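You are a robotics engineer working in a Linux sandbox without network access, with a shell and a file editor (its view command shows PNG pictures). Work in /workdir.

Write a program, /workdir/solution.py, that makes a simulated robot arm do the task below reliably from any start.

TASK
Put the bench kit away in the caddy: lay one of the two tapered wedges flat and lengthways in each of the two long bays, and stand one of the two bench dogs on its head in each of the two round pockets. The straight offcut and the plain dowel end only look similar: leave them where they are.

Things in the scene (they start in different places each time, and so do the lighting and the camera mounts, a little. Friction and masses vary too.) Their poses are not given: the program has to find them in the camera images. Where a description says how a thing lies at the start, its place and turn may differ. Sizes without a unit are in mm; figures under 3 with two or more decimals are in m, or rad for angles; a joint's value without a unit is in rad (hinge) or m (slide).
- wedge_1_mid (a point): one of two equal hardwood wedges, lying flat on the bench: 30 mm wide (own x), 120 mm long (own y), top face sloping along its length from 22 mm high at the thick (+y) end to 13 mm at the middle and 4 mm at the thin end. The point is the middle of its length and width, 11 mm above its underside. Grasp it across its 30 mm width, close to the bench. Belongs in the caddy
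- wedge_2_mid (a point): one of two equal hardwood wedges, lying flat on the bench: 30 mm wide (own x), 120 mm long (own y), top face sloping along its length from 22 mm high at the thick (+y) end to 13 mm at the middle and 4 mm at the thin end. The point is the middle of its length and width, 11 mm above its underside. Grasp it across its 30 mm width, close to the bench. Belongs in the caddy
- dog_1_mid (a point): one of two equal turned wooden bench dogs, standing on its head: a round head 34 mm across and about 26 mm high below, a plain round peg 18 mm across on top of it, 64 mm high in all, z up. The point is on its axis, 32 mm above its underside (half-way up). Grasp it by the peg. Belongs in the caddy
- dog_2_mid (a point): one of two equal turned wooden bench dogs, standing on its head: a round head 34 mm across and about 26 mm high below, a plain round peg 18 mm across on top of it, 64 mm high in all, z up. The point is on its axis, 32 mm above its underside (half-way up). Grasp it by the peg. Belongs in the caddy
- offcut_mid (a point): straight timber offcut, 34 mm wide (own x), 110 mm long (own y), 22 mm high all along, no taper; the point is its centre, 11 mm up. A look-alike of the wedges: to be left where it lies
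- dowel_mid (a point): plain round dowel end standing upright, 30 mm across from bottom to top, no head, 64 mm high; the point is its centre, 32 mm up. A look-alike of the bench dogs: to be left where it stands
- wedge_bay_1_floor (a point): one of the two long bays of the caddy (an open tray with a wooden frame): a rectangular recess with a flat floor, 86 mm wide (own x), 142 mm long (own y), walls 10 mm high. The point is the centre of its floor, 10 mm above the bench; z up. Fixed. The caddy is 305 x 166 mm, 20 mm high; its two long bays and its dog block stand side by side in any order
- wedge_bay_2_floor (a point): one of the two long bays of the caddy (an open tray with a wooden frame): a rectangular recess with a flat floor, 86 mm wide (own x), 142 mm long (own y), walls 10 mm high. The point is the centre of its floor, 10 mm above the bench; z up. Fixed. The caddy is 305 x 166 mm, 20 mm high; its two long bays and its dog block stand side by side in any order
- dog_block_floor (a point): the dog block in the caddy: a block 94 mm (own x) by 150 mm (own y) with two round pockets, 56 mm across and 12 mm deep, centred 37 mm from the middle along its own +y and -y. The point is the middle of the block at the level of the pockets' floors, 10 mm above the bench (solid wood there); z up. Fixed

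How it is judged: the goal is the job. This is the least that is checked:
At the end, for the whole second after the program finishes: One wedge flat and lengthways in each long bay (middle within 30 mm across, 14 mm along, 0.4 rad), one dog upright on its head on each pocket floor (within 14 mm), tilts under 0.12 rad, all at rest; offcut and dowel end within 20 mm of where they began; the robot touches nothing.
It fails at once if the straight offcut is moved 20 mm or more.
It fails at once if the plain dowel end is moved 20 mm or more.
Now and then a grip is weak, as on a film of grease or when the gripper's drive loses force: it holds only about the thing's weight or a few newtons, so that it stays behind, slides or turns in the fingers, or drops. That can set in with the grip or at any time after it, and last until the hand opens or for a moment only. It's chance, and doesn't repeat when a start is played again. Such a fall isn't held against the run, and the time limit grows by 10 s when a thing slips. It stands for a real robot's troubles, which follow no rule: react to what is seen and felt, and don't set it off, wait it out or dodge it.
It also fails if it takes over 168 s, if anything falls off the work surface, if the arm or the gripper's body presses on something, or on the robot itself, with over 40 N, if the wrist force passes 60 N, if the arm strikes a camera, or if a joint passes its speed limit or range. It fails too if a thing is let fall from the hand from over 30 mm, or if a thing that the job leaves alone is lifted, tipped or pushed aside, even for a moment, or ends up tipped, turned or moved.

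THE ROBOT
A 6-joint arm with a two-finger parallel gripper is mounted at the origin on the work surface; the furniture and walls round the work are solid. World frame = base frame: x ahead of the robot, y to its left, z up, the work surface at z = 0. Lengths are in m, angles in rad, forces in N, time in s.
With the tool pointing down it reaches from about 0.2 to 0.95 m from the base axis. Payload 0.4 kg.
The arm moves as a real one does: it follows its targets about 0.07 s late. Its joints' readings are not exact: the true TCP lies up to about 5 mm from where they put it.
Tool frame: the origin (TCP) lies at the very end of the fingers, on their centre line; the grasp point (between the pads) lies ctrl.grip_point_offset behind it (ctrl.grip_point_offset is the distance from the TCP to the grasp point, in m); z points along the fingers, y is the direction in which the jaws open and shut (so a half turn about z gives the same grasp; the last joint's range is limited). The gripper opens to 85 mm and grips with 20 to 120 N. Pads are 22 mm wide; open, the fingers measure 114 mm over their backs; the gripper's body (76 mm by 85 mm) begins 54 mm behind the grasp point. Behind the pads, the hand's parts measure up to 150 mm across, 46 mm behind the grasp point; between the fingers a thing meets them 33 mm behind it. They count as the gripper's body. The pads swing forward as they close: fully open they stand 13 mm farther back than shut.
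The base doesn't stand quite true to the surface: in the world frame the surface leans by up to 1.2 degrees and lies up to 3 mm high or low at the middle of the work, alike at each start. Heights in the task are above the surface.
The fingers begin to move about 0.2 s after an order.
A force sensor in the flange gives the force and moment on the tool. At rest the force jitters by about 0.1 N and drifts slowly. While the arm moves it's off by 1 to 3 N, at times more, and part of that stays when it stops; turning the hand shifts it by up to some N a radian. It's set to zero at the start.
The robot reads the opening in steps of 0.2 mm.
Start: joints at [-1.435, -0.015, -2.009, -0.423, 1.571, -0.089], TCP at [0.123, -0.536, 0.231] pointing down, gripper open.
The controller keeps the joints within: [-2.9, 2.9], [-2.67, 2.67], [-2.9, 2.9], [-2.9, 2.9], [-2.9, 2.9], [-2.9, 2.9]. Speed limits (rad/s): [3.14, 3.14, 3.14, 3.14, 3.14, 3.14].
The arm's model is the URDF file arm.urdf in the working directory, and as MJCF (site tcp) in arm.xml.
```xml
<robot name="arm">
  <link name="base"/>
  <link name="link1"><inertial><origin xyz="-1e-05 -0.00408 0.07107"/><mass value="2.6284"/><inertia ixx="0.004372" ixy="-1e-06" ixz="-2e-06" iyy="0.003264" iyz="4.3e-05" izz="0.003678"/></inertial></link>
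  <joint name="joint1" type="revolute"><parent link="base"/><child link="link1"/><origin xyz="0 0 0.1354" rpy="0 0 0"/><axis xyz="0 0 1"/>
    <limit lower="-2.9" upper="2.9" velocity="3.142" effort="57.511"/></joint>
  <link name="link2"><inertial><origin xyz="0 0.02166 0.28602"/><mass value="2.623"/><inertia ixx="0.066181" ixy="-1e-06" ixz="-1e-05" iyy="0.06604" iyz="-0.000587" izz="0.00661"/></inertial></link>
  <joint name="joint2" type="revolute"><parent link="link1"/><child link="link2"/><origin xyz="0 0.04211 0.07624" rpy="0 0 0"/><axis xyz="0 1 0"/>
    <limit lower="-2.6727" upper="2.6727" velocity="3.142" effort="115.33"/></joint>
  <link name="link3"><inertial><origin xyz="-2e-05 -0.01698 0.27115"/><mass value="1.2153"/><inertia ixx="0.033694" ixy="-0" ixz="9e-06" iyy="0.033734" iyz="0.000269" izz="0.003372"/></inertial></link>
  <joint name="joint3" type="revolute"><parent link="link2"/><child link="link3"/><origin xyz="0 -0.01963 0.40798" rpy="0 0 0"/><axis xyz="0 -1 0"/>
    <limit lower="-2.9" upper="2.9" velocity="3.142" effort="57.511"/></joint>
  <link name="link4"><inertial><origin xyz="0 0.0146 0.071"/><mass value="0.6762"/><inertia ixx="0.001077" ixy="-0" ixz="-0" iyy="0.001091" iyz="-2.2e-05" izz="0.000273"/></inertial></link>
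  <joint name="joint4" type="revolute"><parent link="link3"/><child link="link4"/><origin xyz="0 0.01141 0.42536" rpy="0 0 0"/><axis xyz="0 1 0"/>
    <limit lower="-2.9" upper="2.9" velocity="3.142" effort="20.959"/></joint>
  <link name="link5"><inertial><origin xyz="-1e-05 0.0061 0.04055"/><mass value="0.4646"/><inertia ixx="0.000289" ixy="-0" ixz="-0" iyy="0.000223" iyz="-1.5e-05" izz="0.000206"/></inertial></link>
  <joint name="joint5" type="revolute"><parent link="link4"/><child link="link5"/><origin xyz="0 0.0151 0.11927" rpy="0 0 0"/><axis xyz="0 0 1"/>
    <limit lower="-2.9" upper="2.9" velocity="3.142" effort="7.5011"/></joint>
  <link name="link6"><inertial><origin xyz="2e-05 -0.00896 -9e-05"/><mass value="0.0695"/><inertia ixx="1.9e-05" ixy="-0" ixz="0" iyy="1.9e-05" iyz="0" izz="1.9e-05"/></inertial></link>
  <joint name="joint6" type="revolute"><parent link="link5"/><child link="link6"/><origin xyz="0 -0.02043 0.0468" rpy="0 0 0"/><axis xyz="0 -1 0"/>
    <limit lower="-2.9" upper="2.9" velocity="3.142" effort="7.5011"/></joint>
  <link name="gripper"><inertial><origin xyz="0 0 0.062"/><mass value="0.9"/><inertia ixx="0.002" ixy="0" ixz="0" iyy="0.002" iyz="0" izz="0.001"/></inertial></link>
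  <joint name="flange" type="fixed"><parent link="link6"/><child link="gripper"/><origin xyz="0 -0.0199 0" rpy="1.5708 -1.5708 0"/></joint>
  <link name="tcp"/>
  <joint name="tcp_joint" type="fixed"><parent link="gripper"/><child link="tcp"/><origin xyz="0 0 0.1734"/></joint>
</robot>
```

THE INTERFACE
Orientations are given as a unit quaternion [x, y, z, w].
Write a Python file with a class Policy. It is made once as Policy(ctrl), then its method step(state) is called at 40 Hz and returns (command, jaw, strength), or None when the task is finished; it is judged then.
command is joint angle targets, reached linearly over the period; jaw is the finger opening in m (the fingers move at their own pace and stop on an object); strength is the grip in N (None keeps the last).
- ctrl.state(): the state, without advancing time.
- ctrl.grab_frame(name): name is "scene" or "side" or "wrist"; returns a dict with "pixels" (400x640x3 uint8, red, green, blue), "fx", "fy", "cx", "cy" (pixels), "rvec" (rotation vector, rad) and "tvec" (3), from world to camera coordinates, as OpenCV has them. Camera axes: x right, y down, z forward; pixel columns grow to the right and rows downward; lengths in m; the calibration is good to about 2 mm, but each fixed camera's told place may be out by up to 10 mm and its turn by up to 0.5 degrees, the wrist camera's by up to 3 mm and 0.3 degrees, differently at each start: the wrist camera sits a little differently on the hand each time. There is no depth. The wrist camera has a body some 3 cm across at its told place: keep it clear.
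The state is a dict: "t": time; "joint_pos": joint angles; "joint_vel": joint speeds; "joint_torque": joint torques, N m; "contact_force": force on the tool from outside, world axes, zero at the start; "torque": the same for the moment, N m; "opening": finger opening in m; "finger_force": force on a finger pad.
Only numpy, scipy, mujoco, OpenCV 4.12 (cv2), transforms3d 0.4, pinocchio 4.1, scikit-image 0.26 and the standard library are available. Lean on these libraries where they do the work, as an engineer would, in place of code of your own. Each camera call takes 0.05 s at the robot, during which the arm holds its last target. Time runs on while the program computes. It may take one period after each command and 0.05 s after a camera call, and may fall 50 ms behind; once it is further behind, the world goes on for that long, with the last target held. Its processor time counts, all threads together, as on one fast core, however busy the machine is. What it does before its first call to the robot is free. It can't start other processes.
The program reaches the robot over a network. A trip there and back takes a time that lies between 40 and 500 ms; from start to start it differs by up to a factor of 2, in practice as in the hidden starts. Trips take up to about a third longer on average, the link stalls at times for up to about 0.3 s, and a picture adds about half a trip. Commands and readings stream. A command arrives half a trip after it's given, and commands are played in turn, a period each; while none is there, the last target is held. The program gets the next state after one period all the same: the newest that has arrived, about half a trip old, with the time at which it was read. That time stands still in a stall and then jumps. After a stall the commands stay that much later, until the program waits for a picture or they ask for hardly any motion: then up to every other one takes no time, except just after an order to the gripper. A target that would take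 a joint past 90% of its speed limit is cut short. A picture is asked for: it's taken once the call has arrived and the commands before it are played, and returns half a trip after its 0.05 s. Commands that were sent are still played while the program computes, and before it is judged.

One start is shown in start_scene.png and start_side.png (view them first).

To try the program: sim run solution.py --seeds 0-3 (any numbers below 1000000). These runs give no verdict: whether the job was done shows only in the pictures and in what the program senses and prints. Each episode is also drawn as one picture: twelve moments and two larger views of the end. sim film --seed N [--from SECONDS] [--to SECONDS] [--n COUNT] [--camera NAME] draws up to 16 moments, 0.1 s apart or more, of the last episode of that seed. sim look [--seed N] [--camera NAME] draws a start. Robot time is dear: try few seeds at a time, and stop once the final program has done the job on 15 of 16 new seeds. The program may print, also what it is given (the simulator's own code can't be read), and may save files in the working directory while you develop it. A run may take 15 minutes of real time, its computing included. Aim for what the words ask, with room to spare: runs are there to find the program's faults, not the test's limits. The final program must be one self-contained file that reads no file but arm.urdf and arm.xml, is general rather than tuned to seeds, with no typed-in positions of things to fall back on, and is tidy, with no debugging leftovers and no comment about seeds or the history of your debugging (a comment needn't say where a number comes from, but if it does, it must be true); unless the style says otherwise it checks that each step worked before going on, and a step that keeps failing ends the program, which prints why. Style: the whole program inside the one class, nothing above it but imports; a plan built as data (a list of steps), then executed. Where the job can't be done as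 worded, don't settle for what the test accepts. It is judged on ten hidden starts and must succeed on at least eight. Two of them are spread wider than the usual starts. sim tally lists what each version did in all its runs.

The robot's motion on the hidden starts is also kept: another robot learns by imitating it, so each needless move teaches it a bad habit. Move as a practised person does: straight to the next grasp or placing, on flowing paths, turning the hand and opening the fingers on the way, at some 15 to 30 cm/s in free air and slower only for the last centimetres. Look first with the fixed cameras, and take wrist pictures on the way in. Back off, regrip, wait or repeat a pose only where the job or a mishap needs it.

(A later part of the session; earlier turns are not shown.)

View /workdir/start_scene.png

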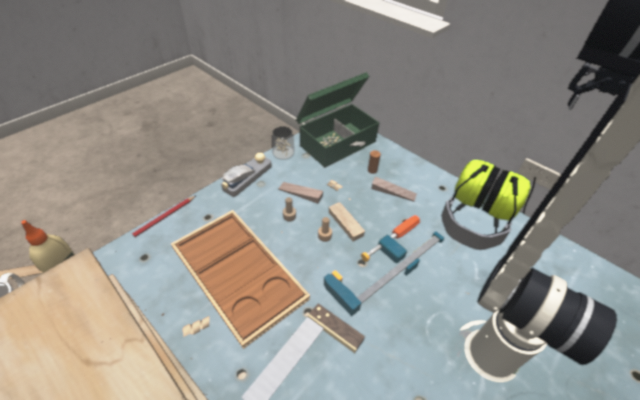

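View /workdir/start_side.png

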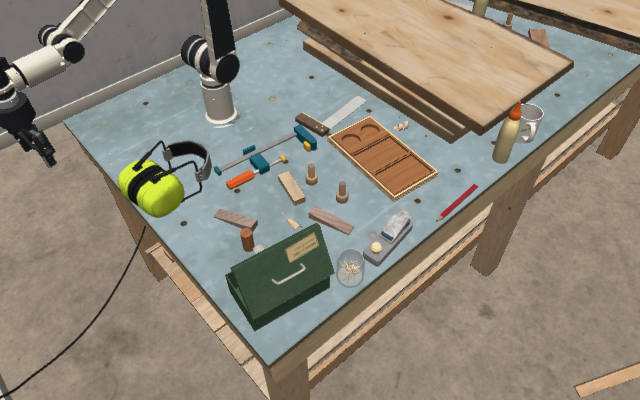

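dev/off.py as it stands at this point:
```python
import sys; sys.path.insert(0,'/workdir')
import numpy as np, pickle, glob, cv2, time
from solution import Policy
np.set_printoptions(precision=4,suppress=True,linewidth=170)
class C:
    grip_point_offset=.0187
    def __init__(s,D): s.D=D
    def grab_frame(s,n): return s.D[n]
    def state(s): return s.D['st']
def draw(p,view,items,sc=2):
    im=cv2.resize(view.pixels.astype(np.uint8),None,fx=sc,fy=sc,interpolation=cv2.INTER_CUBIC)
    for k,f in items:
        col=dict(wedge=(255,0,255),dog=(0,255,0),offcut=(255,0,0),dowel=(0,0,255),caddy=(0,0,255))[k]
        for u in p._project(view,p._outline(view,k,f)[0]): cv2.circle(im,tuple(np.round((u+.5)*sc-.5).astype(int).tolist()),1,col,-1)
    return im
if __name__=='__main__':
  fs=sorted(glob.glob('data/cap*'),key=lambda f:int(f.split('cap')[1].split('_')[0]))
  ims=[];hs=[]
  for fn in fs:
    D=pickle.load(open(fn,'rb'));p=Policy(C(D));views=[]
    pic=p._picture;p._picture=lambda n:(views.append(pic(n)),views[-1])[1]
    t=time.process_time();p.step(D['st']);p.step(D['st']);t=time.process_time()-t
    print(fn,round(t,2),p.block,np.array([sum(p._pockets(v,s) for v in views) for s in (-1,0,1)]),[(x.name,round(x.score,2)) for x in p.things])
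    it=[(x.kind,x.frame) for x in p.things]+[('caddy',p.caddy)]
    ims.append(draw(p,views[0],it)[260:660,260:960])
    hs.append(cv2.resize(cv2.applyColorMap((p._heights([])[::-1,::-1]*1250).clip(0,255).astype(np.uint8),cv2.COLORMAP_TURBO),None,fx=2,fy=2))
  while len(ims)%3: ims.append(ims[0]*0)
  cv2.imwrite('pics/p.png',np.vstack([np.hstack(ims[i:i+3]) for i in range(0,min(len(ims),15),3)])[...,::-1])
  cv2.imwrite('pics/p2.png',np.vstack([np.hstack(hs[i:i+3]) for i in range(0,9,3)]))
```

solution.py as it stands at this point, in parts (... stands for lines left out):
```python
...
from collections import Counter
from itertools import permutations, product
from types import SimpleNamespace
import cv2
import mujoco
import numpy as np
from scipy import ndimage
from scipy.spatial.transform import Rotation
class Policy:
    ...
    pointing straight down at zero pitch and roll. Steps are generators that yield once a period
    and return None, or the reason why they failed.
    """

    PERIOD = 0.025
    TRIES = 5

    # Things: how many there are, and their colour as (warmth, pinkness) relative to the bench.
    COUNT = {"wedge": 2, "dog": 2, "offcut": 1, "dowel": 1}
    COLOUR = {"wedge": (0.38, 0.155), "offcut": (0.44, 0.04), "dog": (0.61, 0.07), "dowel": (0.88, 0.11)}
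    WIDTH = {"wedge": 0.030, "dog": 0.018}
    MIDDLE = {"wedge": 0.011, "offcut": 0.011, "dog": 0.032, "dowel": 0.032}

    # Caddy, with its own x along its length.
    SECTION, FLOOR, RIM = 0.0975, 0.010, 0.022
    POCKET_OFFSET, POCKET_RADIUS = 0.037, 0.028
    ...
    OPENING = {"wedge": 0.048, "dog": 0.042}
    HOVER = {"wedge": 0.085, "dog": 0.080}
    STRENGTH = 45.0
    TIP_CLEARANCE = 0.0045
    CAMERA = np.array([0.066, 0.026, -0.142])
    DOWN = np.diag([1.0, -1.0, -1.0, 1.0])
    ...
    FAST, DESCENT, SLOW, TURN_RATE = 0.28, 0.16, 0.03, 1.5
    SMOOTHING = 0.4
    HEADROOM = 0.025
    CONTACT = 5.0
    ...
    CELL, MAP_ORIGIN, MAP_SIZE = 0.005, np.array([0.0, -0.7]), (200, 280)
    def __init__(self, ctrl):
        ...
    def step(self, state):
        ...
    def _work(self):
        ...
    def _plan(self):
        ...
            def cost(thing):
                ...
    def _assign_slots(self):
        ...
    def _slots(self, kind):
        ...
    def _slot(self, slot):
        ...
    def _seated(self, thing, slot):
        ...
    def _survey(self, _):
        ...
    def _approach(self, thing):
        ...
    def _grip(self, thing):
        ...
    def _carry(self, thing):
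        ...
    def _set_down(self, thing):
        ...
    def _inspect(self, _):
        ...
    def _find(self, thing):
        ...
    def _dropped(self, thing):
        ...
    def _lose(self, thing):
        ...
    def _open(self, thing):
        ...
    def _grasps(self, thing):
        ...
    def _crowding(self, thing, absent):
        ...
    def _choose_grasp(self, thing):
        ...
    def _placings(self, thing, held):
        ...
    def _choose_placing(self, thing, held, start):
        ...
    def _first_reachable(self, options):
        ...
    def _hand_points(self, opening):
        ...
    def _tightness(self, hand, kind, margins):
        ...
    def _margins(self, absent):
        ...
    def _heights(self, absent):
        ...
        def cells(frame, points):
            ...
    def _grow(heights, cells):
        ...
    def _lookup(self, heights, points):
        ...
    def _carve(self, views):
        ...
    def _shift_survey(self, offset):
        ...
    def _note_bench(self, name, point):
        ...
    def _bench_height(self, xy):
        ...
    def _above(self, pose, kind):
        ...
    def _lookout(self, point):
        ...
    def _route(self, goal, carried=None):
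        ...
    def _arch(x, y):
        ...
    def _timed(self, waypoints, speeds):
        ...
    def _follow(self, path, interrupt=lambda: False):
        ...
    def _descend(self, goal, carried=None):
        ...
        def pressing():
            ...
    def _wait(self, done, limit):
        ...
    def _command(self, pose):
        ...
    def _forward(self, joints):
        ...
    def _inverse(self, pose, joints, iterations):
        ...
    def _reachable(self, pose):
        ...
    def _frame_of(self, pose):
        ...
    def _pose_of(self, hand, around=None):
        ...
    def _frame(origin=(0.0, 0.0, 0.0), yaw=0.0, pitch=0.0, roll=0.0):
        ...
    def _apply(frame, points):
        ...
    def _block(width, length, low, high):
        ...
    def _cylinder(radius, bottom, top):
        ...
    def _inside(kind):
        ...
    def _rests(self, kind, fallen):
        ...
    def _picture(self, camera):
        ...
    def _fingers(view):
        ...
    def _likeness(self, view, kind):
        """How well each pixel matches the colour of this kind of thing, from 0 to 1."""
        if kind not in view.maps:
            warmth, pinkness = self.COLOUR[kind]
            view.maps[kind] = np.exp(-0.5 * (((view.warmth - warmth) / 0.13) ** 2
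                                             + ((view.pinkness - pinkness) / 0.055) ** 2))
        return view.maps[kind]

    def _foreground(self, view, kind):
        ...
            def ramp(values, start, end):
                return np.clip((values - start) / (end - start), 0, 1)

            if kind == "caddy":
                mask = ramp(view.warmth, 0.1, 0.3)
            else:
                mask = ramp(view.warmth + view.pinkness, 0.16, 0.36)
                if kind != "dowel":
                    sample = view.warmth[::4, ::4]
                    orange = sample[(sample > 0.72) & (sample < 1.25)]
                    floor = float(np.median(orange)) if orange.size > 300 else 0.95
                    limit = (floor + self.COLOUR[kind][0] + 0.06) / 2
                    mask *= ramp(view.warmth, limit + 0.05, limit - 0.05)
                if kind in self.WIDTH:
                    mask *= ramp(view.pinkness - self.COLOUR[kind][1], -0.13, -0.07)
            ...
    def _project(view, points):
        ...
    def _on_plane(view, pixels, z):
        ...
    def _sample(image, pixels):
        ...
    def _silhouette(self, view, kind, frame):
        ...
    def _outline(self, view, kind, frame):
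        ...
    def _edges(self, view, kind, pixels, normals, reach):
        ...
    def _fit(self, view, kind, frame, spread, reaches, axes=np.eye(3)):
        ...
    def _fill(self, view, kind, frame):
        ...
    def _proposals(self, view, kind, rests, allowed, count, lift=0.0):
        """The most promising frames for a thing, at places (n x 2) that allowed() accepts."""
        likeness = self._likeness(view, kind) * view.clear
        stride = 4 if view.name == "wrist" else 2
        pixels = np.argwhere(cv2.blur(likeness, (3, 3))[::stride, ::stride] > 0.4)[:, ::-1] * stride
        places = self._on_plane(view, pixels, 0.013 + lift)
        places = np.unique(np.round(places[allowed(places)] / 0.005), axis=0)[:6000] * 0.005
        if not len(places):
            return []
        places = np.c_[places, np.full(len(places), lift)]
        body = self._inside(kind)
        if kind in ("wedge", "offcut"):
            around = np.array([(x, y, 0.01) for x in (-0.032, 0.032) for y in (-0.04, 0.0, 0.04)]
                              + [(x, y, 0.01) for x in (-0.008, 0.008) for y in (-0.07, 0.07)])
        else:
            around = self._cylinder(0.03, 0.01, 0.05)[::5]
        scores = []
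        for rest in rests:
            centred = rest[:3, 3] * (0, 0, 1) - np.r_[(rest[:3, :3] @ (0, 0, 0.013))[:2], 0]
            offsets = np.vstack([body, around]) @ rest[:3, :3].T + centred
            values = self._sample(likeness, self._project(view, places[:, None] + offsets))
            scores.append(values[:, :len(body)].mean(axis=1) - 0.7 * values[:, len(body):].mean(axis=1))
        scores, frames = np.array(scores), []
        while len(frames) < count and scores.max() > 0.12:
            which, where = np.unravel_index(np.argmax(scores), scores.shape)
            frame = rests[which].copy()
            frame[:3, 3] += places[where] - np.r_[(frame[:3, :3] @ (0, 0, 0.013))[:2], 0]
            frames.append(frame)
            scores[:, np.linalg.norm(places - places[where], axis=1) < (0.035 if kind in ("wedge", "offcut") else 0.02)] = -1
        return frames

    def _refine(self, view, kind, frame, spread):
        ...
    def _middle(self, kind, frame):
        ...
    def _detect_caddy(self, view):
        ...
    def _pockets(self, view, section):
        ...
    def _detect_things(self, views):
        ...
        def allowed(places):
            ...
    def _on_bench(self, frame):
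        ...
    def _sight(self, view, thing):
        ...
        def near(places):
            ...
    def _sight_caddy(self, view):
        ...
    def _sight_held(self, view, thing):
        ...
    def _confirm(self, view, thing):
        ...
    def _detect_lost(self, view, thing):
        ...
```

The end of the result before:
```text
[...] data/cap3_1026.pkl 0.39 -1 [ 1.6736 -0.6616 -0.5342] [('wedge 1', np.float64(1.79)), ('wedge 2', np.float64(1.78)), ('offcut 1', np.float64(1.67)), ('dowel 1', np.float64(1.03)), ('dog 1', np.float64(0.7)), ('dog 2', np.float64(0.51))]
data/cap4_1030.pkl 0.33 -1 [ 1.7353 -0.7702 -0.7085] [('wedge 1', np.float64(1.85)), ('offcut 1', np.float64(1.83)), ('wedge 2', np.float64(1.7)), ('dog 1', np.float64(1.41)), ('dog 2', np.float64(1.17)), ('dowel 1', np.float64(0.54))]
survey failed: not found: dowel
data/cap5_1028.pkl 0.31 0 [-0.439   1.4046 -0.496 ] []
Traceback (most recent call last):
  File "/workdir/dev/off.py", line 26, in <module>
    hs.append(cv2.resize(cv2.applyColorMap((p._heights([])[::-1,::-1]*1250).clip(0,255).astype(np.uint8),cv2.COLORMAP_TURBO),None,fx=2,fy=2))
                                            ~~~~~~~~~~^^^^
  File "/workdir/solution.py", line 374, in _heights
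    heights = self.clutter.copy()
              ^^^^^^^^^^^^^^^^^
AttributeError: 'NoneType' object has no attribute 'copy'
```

```bash
cd /workdir; cat > dev/d1.py <<'E'
from off import *
fs=sorted(glob.glob('data/cap*'),key=lambda f:int(f.split('cap')[1].split('_')[0]))
rows=[]
for i in (1,5,10):
    D=pickle.load(open(fs[i],'rb'));p=Policy(C(D));r=[]
    for n,sl in (('scene',np.s_[150:280,200:460]),('side',np.s_[140:270,170:430])):
        v=p._picture(n);it=[]
        for k in ('dog','dowel'):
            for f in p._proposals(v,k,p._rests(k,False),lambda x:(x[:,0]>.28)&(x[:,0]<.72)&(x[:,1]<.15)&(x[:,1]>-.42),3):
                g,s=p._fit(v,k,f,(0.01, 0.01, 1e-4, 1e-4, 1e-4, 0.2),(5,3,2,2));it.append((k,g))
                px=p._project(v,p._apply(g,p._inside(k)))[None]
                print(i,n,k,f[:2,3],g[:2,3],round(s,2),round(p._fill(v,k,g),2),np.median(p._sample(v.warmth,px)),np.median(p._sample(v.pinkness,px)))
        r.append(draw(p,v,it,3)[sl[0].start*3:sl[0].stop*3,sl[1].start*3:sl[1].stop*3])
    rows.append(np.hstack(r))
cv2.imwrite('pics/p.png',np.vstack(rows)[...,::-1])
E
python3 dev/d1.py
```

View /workdir/pics/p.png

```text
1 scene dog [0.51  0.055] [0.5123 0.0547] 0.89 0.52 0.46144634 0.053272974
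1 scene dog [0.63  0.035] [0.63   0.0321] 0.52 0.49 0.5645337 0.12130612
1 scene dog [0.53 0.15] [0.5317 0.1509] 0.31 0.6 0.70899224 0.10492258
1 scene dowel [0.59 0.14] [0.5897 0.1409] 0.3 0.58 0.75437975 0.10170423
1 scene dowel [0.57  0.145] [0.5675 0.1471] 0.16 0.59 0.7524849 0.098063394
1 scene dowel [0.625 0.13 ] [0.6234 0.1271] 0.13 0.28 0.67165637 0.087905966
1 side dog [0.515 0.065] [0.514 0.062] 0.92 0.8 0.5692352 0.039435416
1 side dog [0.53 0.05] [0.5205 0.0549] 0.63 0.7 0.56172985 0.03891364
1 side dog [ 0.485 -0.265] [ 0.4859 -0.2661] 0.84 0.53 0.47892863 0.0440012
1 side dowel [0.625 0.05 ] [0.6282 0.0451] 0.96 0.72 0.83367956 0.0780587
1 side dowel [0.64  0.035] [0.6295 0.0433] 0.93 0.72 0.8351739 0.07520759
1 side dowel [0.61  0.065] [0.6132 0.0637] 0.42 0.62 0.84744966 0.06892951
5 scene dog [0.485 0.055] [0.4881 0.0542] 0.88 0.69 0.51348907 0.05120059
5 scene dog [0.41 0.03] [0.4074 0.0306] 0.61 0.47 0.55709225 0.11907868
5 scene dog [0.425 0.005] [0.422  0.0102] 0.44 0.45 0.640884 0.09975665
5 scene dowel [0.425 0.01 ] [0.4208 0.0112] 0.4 0.25 0.6460738 0.09867863
5 scene dowel [0.625 0.15 ] [0.6257 0.1513] 0.13 0.35 0.7254191 0.06932158
5 side dog [0.485 0.045] [0.4873 0.0485] 0.91 0.77 0.54198456 0.04464865
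5 side dog [0.39  0.035] [0.3978 0.0305] 0.65 0.46 0.5616543 0.12609585
5 side dog [0.57 0.04] [0.5712 0.0438] 0.91 0.45 0.4616115 0.043552168
5 side dowel [0.63 0.15] [0.6305 0.1452] 0.09 0.56 0.8246675 0.0693164
5 side dowel [0.37 0.05] [0.3739 0.0515] 0.38 0.31 0.6066767 0.081671
5 side dowel [0.61  0.145] [0.6112 0.1464] 0.13 0.54 0.8270922 0.072496474
10 scene dog [ 0.325 -0.28 ] [ 0.3271 -0.2819] 0.82 0.51 0.45448396 0.058873914
10 scene dog [0.425 0.05 ] [0.4246 0.049 ] 0.46 0.3 0.53287476 0.13342637
10 scene dog [ 0.335 -0.305] [ 0.3336 -0.2985] 0.38 0.35 0.44645545 0.055575907
10 side dog [ 0.515 -0.415] [ 0.516  -0.4095] 0.32 0.65 0.53287196 0.04161913
10 side dog [ 0.485 -0.415] [ 0.4856 -0.4094] 0.33 0.65 0.532778 0.03776694
10 side dog [ 0.465 -0.41 ] [ 0.4673 -0.4089] 0.34 0.61 0.5291474 0.03628633
```

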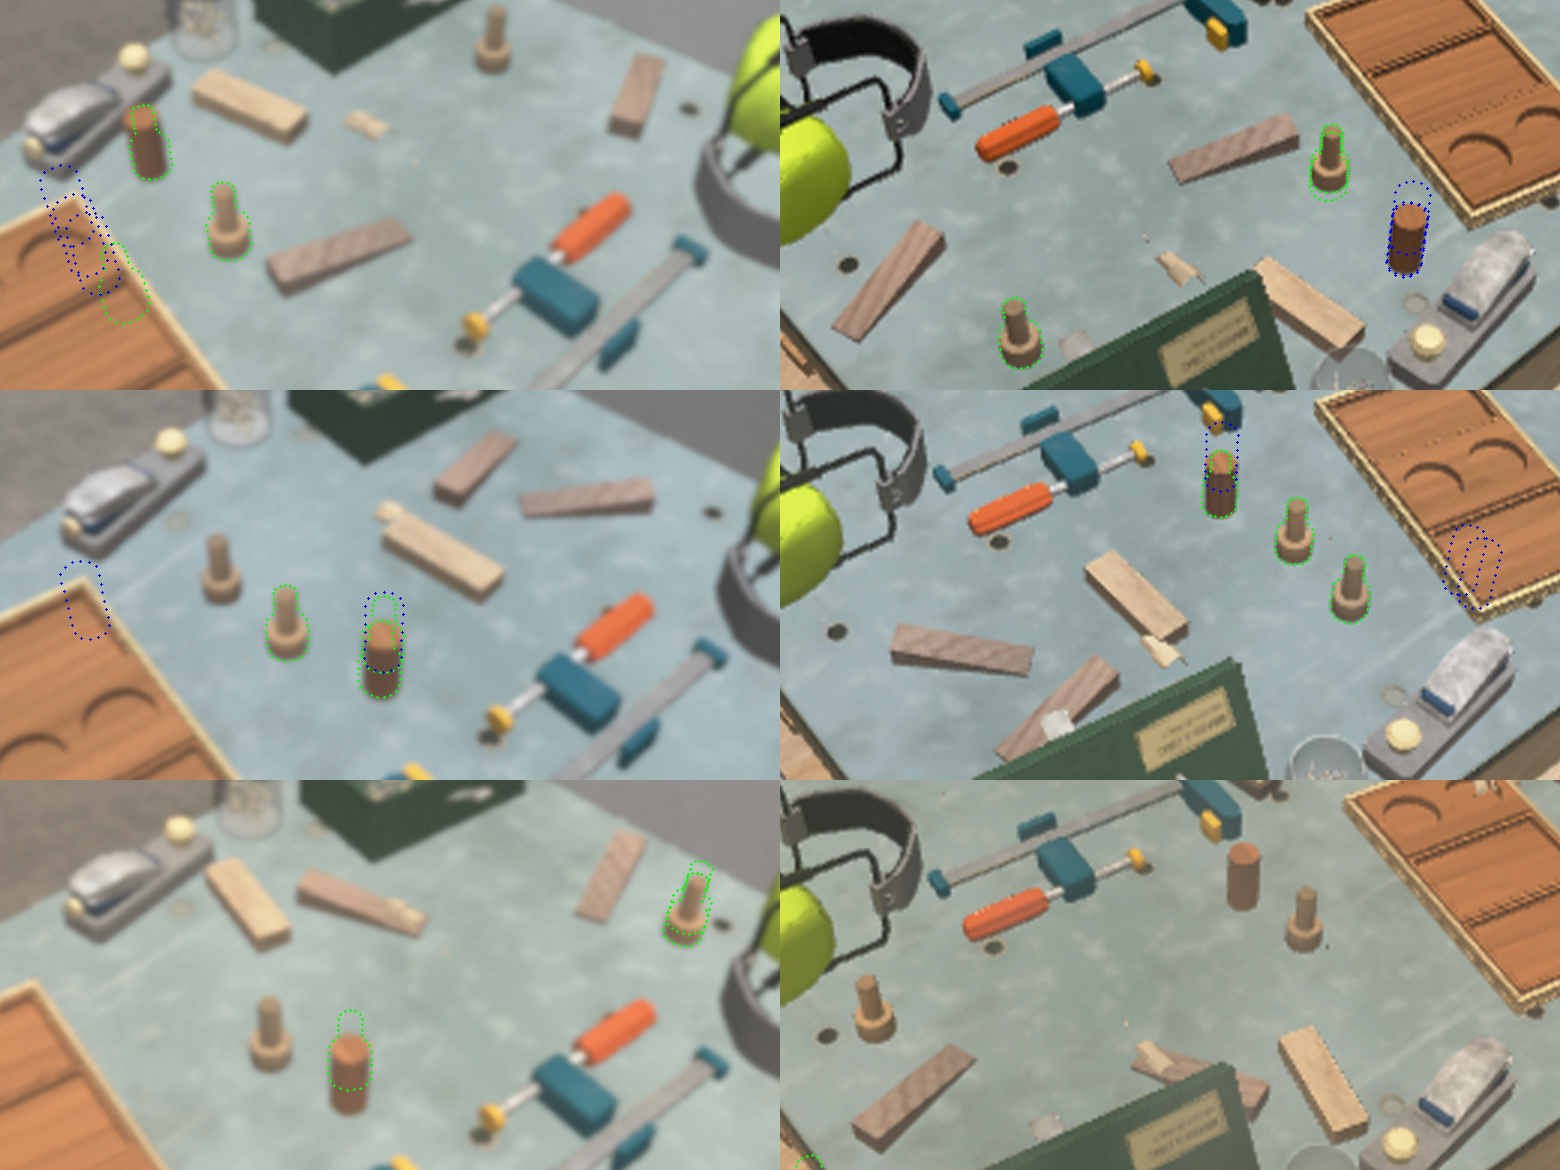

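```bash
cd /workdir; python3 - <<'E'
s=open('solution.py').read()
s=s.replace('''    # Things: how many there are, and their colour as (warmth, pinkness) relative to the bench.
''','''    # Things: how many there are, and their colour relative to the bench as (least warmth, most
    # warmth, pinkness). Haze and blur take warmth away.
''')
s=s.replace('''    COLOUR = {"wedge": (0.38, 0.155), "offcut": (0.44, 0.04), "dog": (0.61, 0.07), "dowel": (0.88, 0.11)}''','''    COLOUR = {"wedge": (0.28, 0.46, 0.145), "offcut": (0.34, 0.54, 0.03),
              "dog": (0.42, 0.70, 0.055), "dowel": (0.55, 1.0, 0.11)}''')
s=s.replace('''            warmth, pinkness = self.COLOUR[kind]
            view.maps[kind] = np.exp(-0.5 * (((view.warmth - warmth) / 0.13) ** 2
                                             + ((view.pinkness - pinkness) / 0.055) ** 2))''','''            least, most, pinkness = self.COLOUR[kind]
            excess = view.warmth - np.clip(view.warmth, least, most)
            view.maps[kind] = np.exp(-0.5 * ((excess / 0.08) ** 2 + ((view.pinkness - pinkness) / 0.05) ** 2))''')
s=s.replace("limit = (floor + self.COLOUR[kind][0] + 0.06) / 2","limit = (floor + self.COLOUR[kind][1]) / 2")
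s=s.replace("view.pinkness - self.COLOUR[kind][1], -0.13","view.pinkness - self.COLOUR[kind][2], -0.13")
s=s.replace('''            values = self._sample(likeness, self._project(view, places[:, None] + offsets))
            scores.append(values[:, :len(body)].mean(axis=1) - 0.7 * values[:, len(body):].mean(axis=1))''','''            pixels = self._project(view, places[:, None] + offsets)
            scores.append(self._sample(likeness, pixels[:, :len(body)]).mean(axis=1)
                          - self._sample(self._foreground(view, kind), pixels[:, len(body):]).mean(axis=1))''')
s=s.replace("around = self._cylinder(0.03, 0.01, 0.05)[::5]","around = np.vstack([self._cylinder(0.032, 0.0, 0.0)[::8], self._cylinder(0.026, 0.064, 0.064)[::8]])")
open('solution.py','w').write(s)
E
sed -i 's/round(x.score,2)/round(float(x.score),2)/' dev/off.py; python3 dev/off.py
```

View /workdir/pics/p.png

View /workdir/pics/p2.png

```text
data/cap0_987.pkl 0.7 0 [-0.1742  1.3536 -0.4412] [('wedge 1', 1.74), ('dog 1', 1.72), ('offcut 1', 1.7), ('dog 2', 1.61), ('dowel 1', 1.44), ('wedge 2', 1.28)]
data/cap1_988.pkl 0.57 -1 [ 1.4139 -0.2905 -0.3773] [('wedge 1', 1.85), ('wedge 2', 1.8), ('dog 1', 1.76), ('dowel 1', 1.7), ('dog 2', 1.59), ('offcut 1', 1.55)]
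data/cap2_1025.pkl 0.56 1 [-0.7043 -0.573   1.4383] [('wedge 1', 1.86), ('wedge 2', 1.75), ('offcut 1', 1.71), ('dog 1', 1.66), ('dog 2', 1.56), ('dowel 1', 0.48)]
data/cap3_1026.pkl 0.59 -1 [ 1.6736 -0.6616 -0.5342] [('wedge 1', 1.88), ('wedge 2', 1.79), ('offcut 1', 1.69), ('dog 1', 1.67), ('dowel 1', 1.16), ('dog 2', 1.04)]
data/cap4_1030.pkl 0.57 -1 [ 1.7353 -0.7702 -0.7085] [('wedge 1', 1.93), ('offcut 1', 1.86), ('wedge 2', 1.71), ('dog 1', 1.66), ('dog 2', 1.32), ('dowel 1', 0.63)]
data/cap5_1028.pkl 0.55 0 [-0.439   1.4046 -0.496 ] [('wedge 1', 1.87), ('dog 1', 1.77), ('dowel 1', 1.76), ('dog 2', 1.7), ('offcut 1', 1.69), ('wedge 2', 1.56)]
data/cap6_1060.pkl 0.58 1 [-0.5364 -0.3322  1.1791] [('wedge 1', 1.85), ('offcut 1', 1.75), ('dog 1', 1.74), ('dowel 1', 1.45), ('dog 2', 1.36), ('wedge 2', 1.07)]
data/cap7_1057.pkl 0.57 1 [-0.5601 -0.5246  1.3636] [('wedge 1', 1.85), ('wedge 2', 1.84), ('offcut 1', 1.71), ('dog 1', 1.53), ('dog 2', 1.45), ('dowel 1', 0.77)]
data/cap8_1063.pkl 0.53 -1 [ 1.3247 -0.3542 -0.3898] [('offcut 1', 1.84), ('wedge 1', 1.76), ('dog 1', 1.73), ('wedge 2', 1.58), ('dowel 1', 1.38), ('dog 2', 0.7)]
data/cap9_1065.pkl 0.5 1 [-0.275  -0.2239  1.3601] [('wedge 1', 1.91), ('wedge 2', 1.9), ('offcut 1', 1.77), ('dog 1', 1.65), ('dowel 1', 1.33), ('dog 2', 0.83)]
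data/cap10_1089.pkl 0.48 1 [-0.3275 -0.3199  0.994 ] [('dog 1', 1.75), ('wedge 1', 1.7), ('offcut 1', 1.61), ('dog 2', 1.42), ('wedge 2', 1.07), ('dowel 1', 0.75)]
data/cap11_1092.pkl 0.57 0 [-0.5287  1.2623 -0.2182] [('wedge 1', 1.91), ('wedge 2', 1.9), ('offcut 1', 1.82), ('dog 1', 1.63), ('dowel 1', 1.48), ('dog 2', 0.83)]
data/cap12_1098.pkl 0.54 -1 [ 1.4005 -0.4932 -0.4048] [('wedge 1', 1.92), ('wedge 2', 1.89), ('offcut 1', 1.86), ('dog 1', 1.68), ('dog 2', 1.66), ('dowel 1', 0.75)]
data/cap13_1095.pkl 0.56 0 [-0.477   1.6456 -0.4352] [('wedge 1', 1.82), ('offcut 1', 1.78), ('dowel 1', 1.47), ('dog 1', 1.2), ('wedge 2', 1.1), ('dog 2', 0.85)]
```

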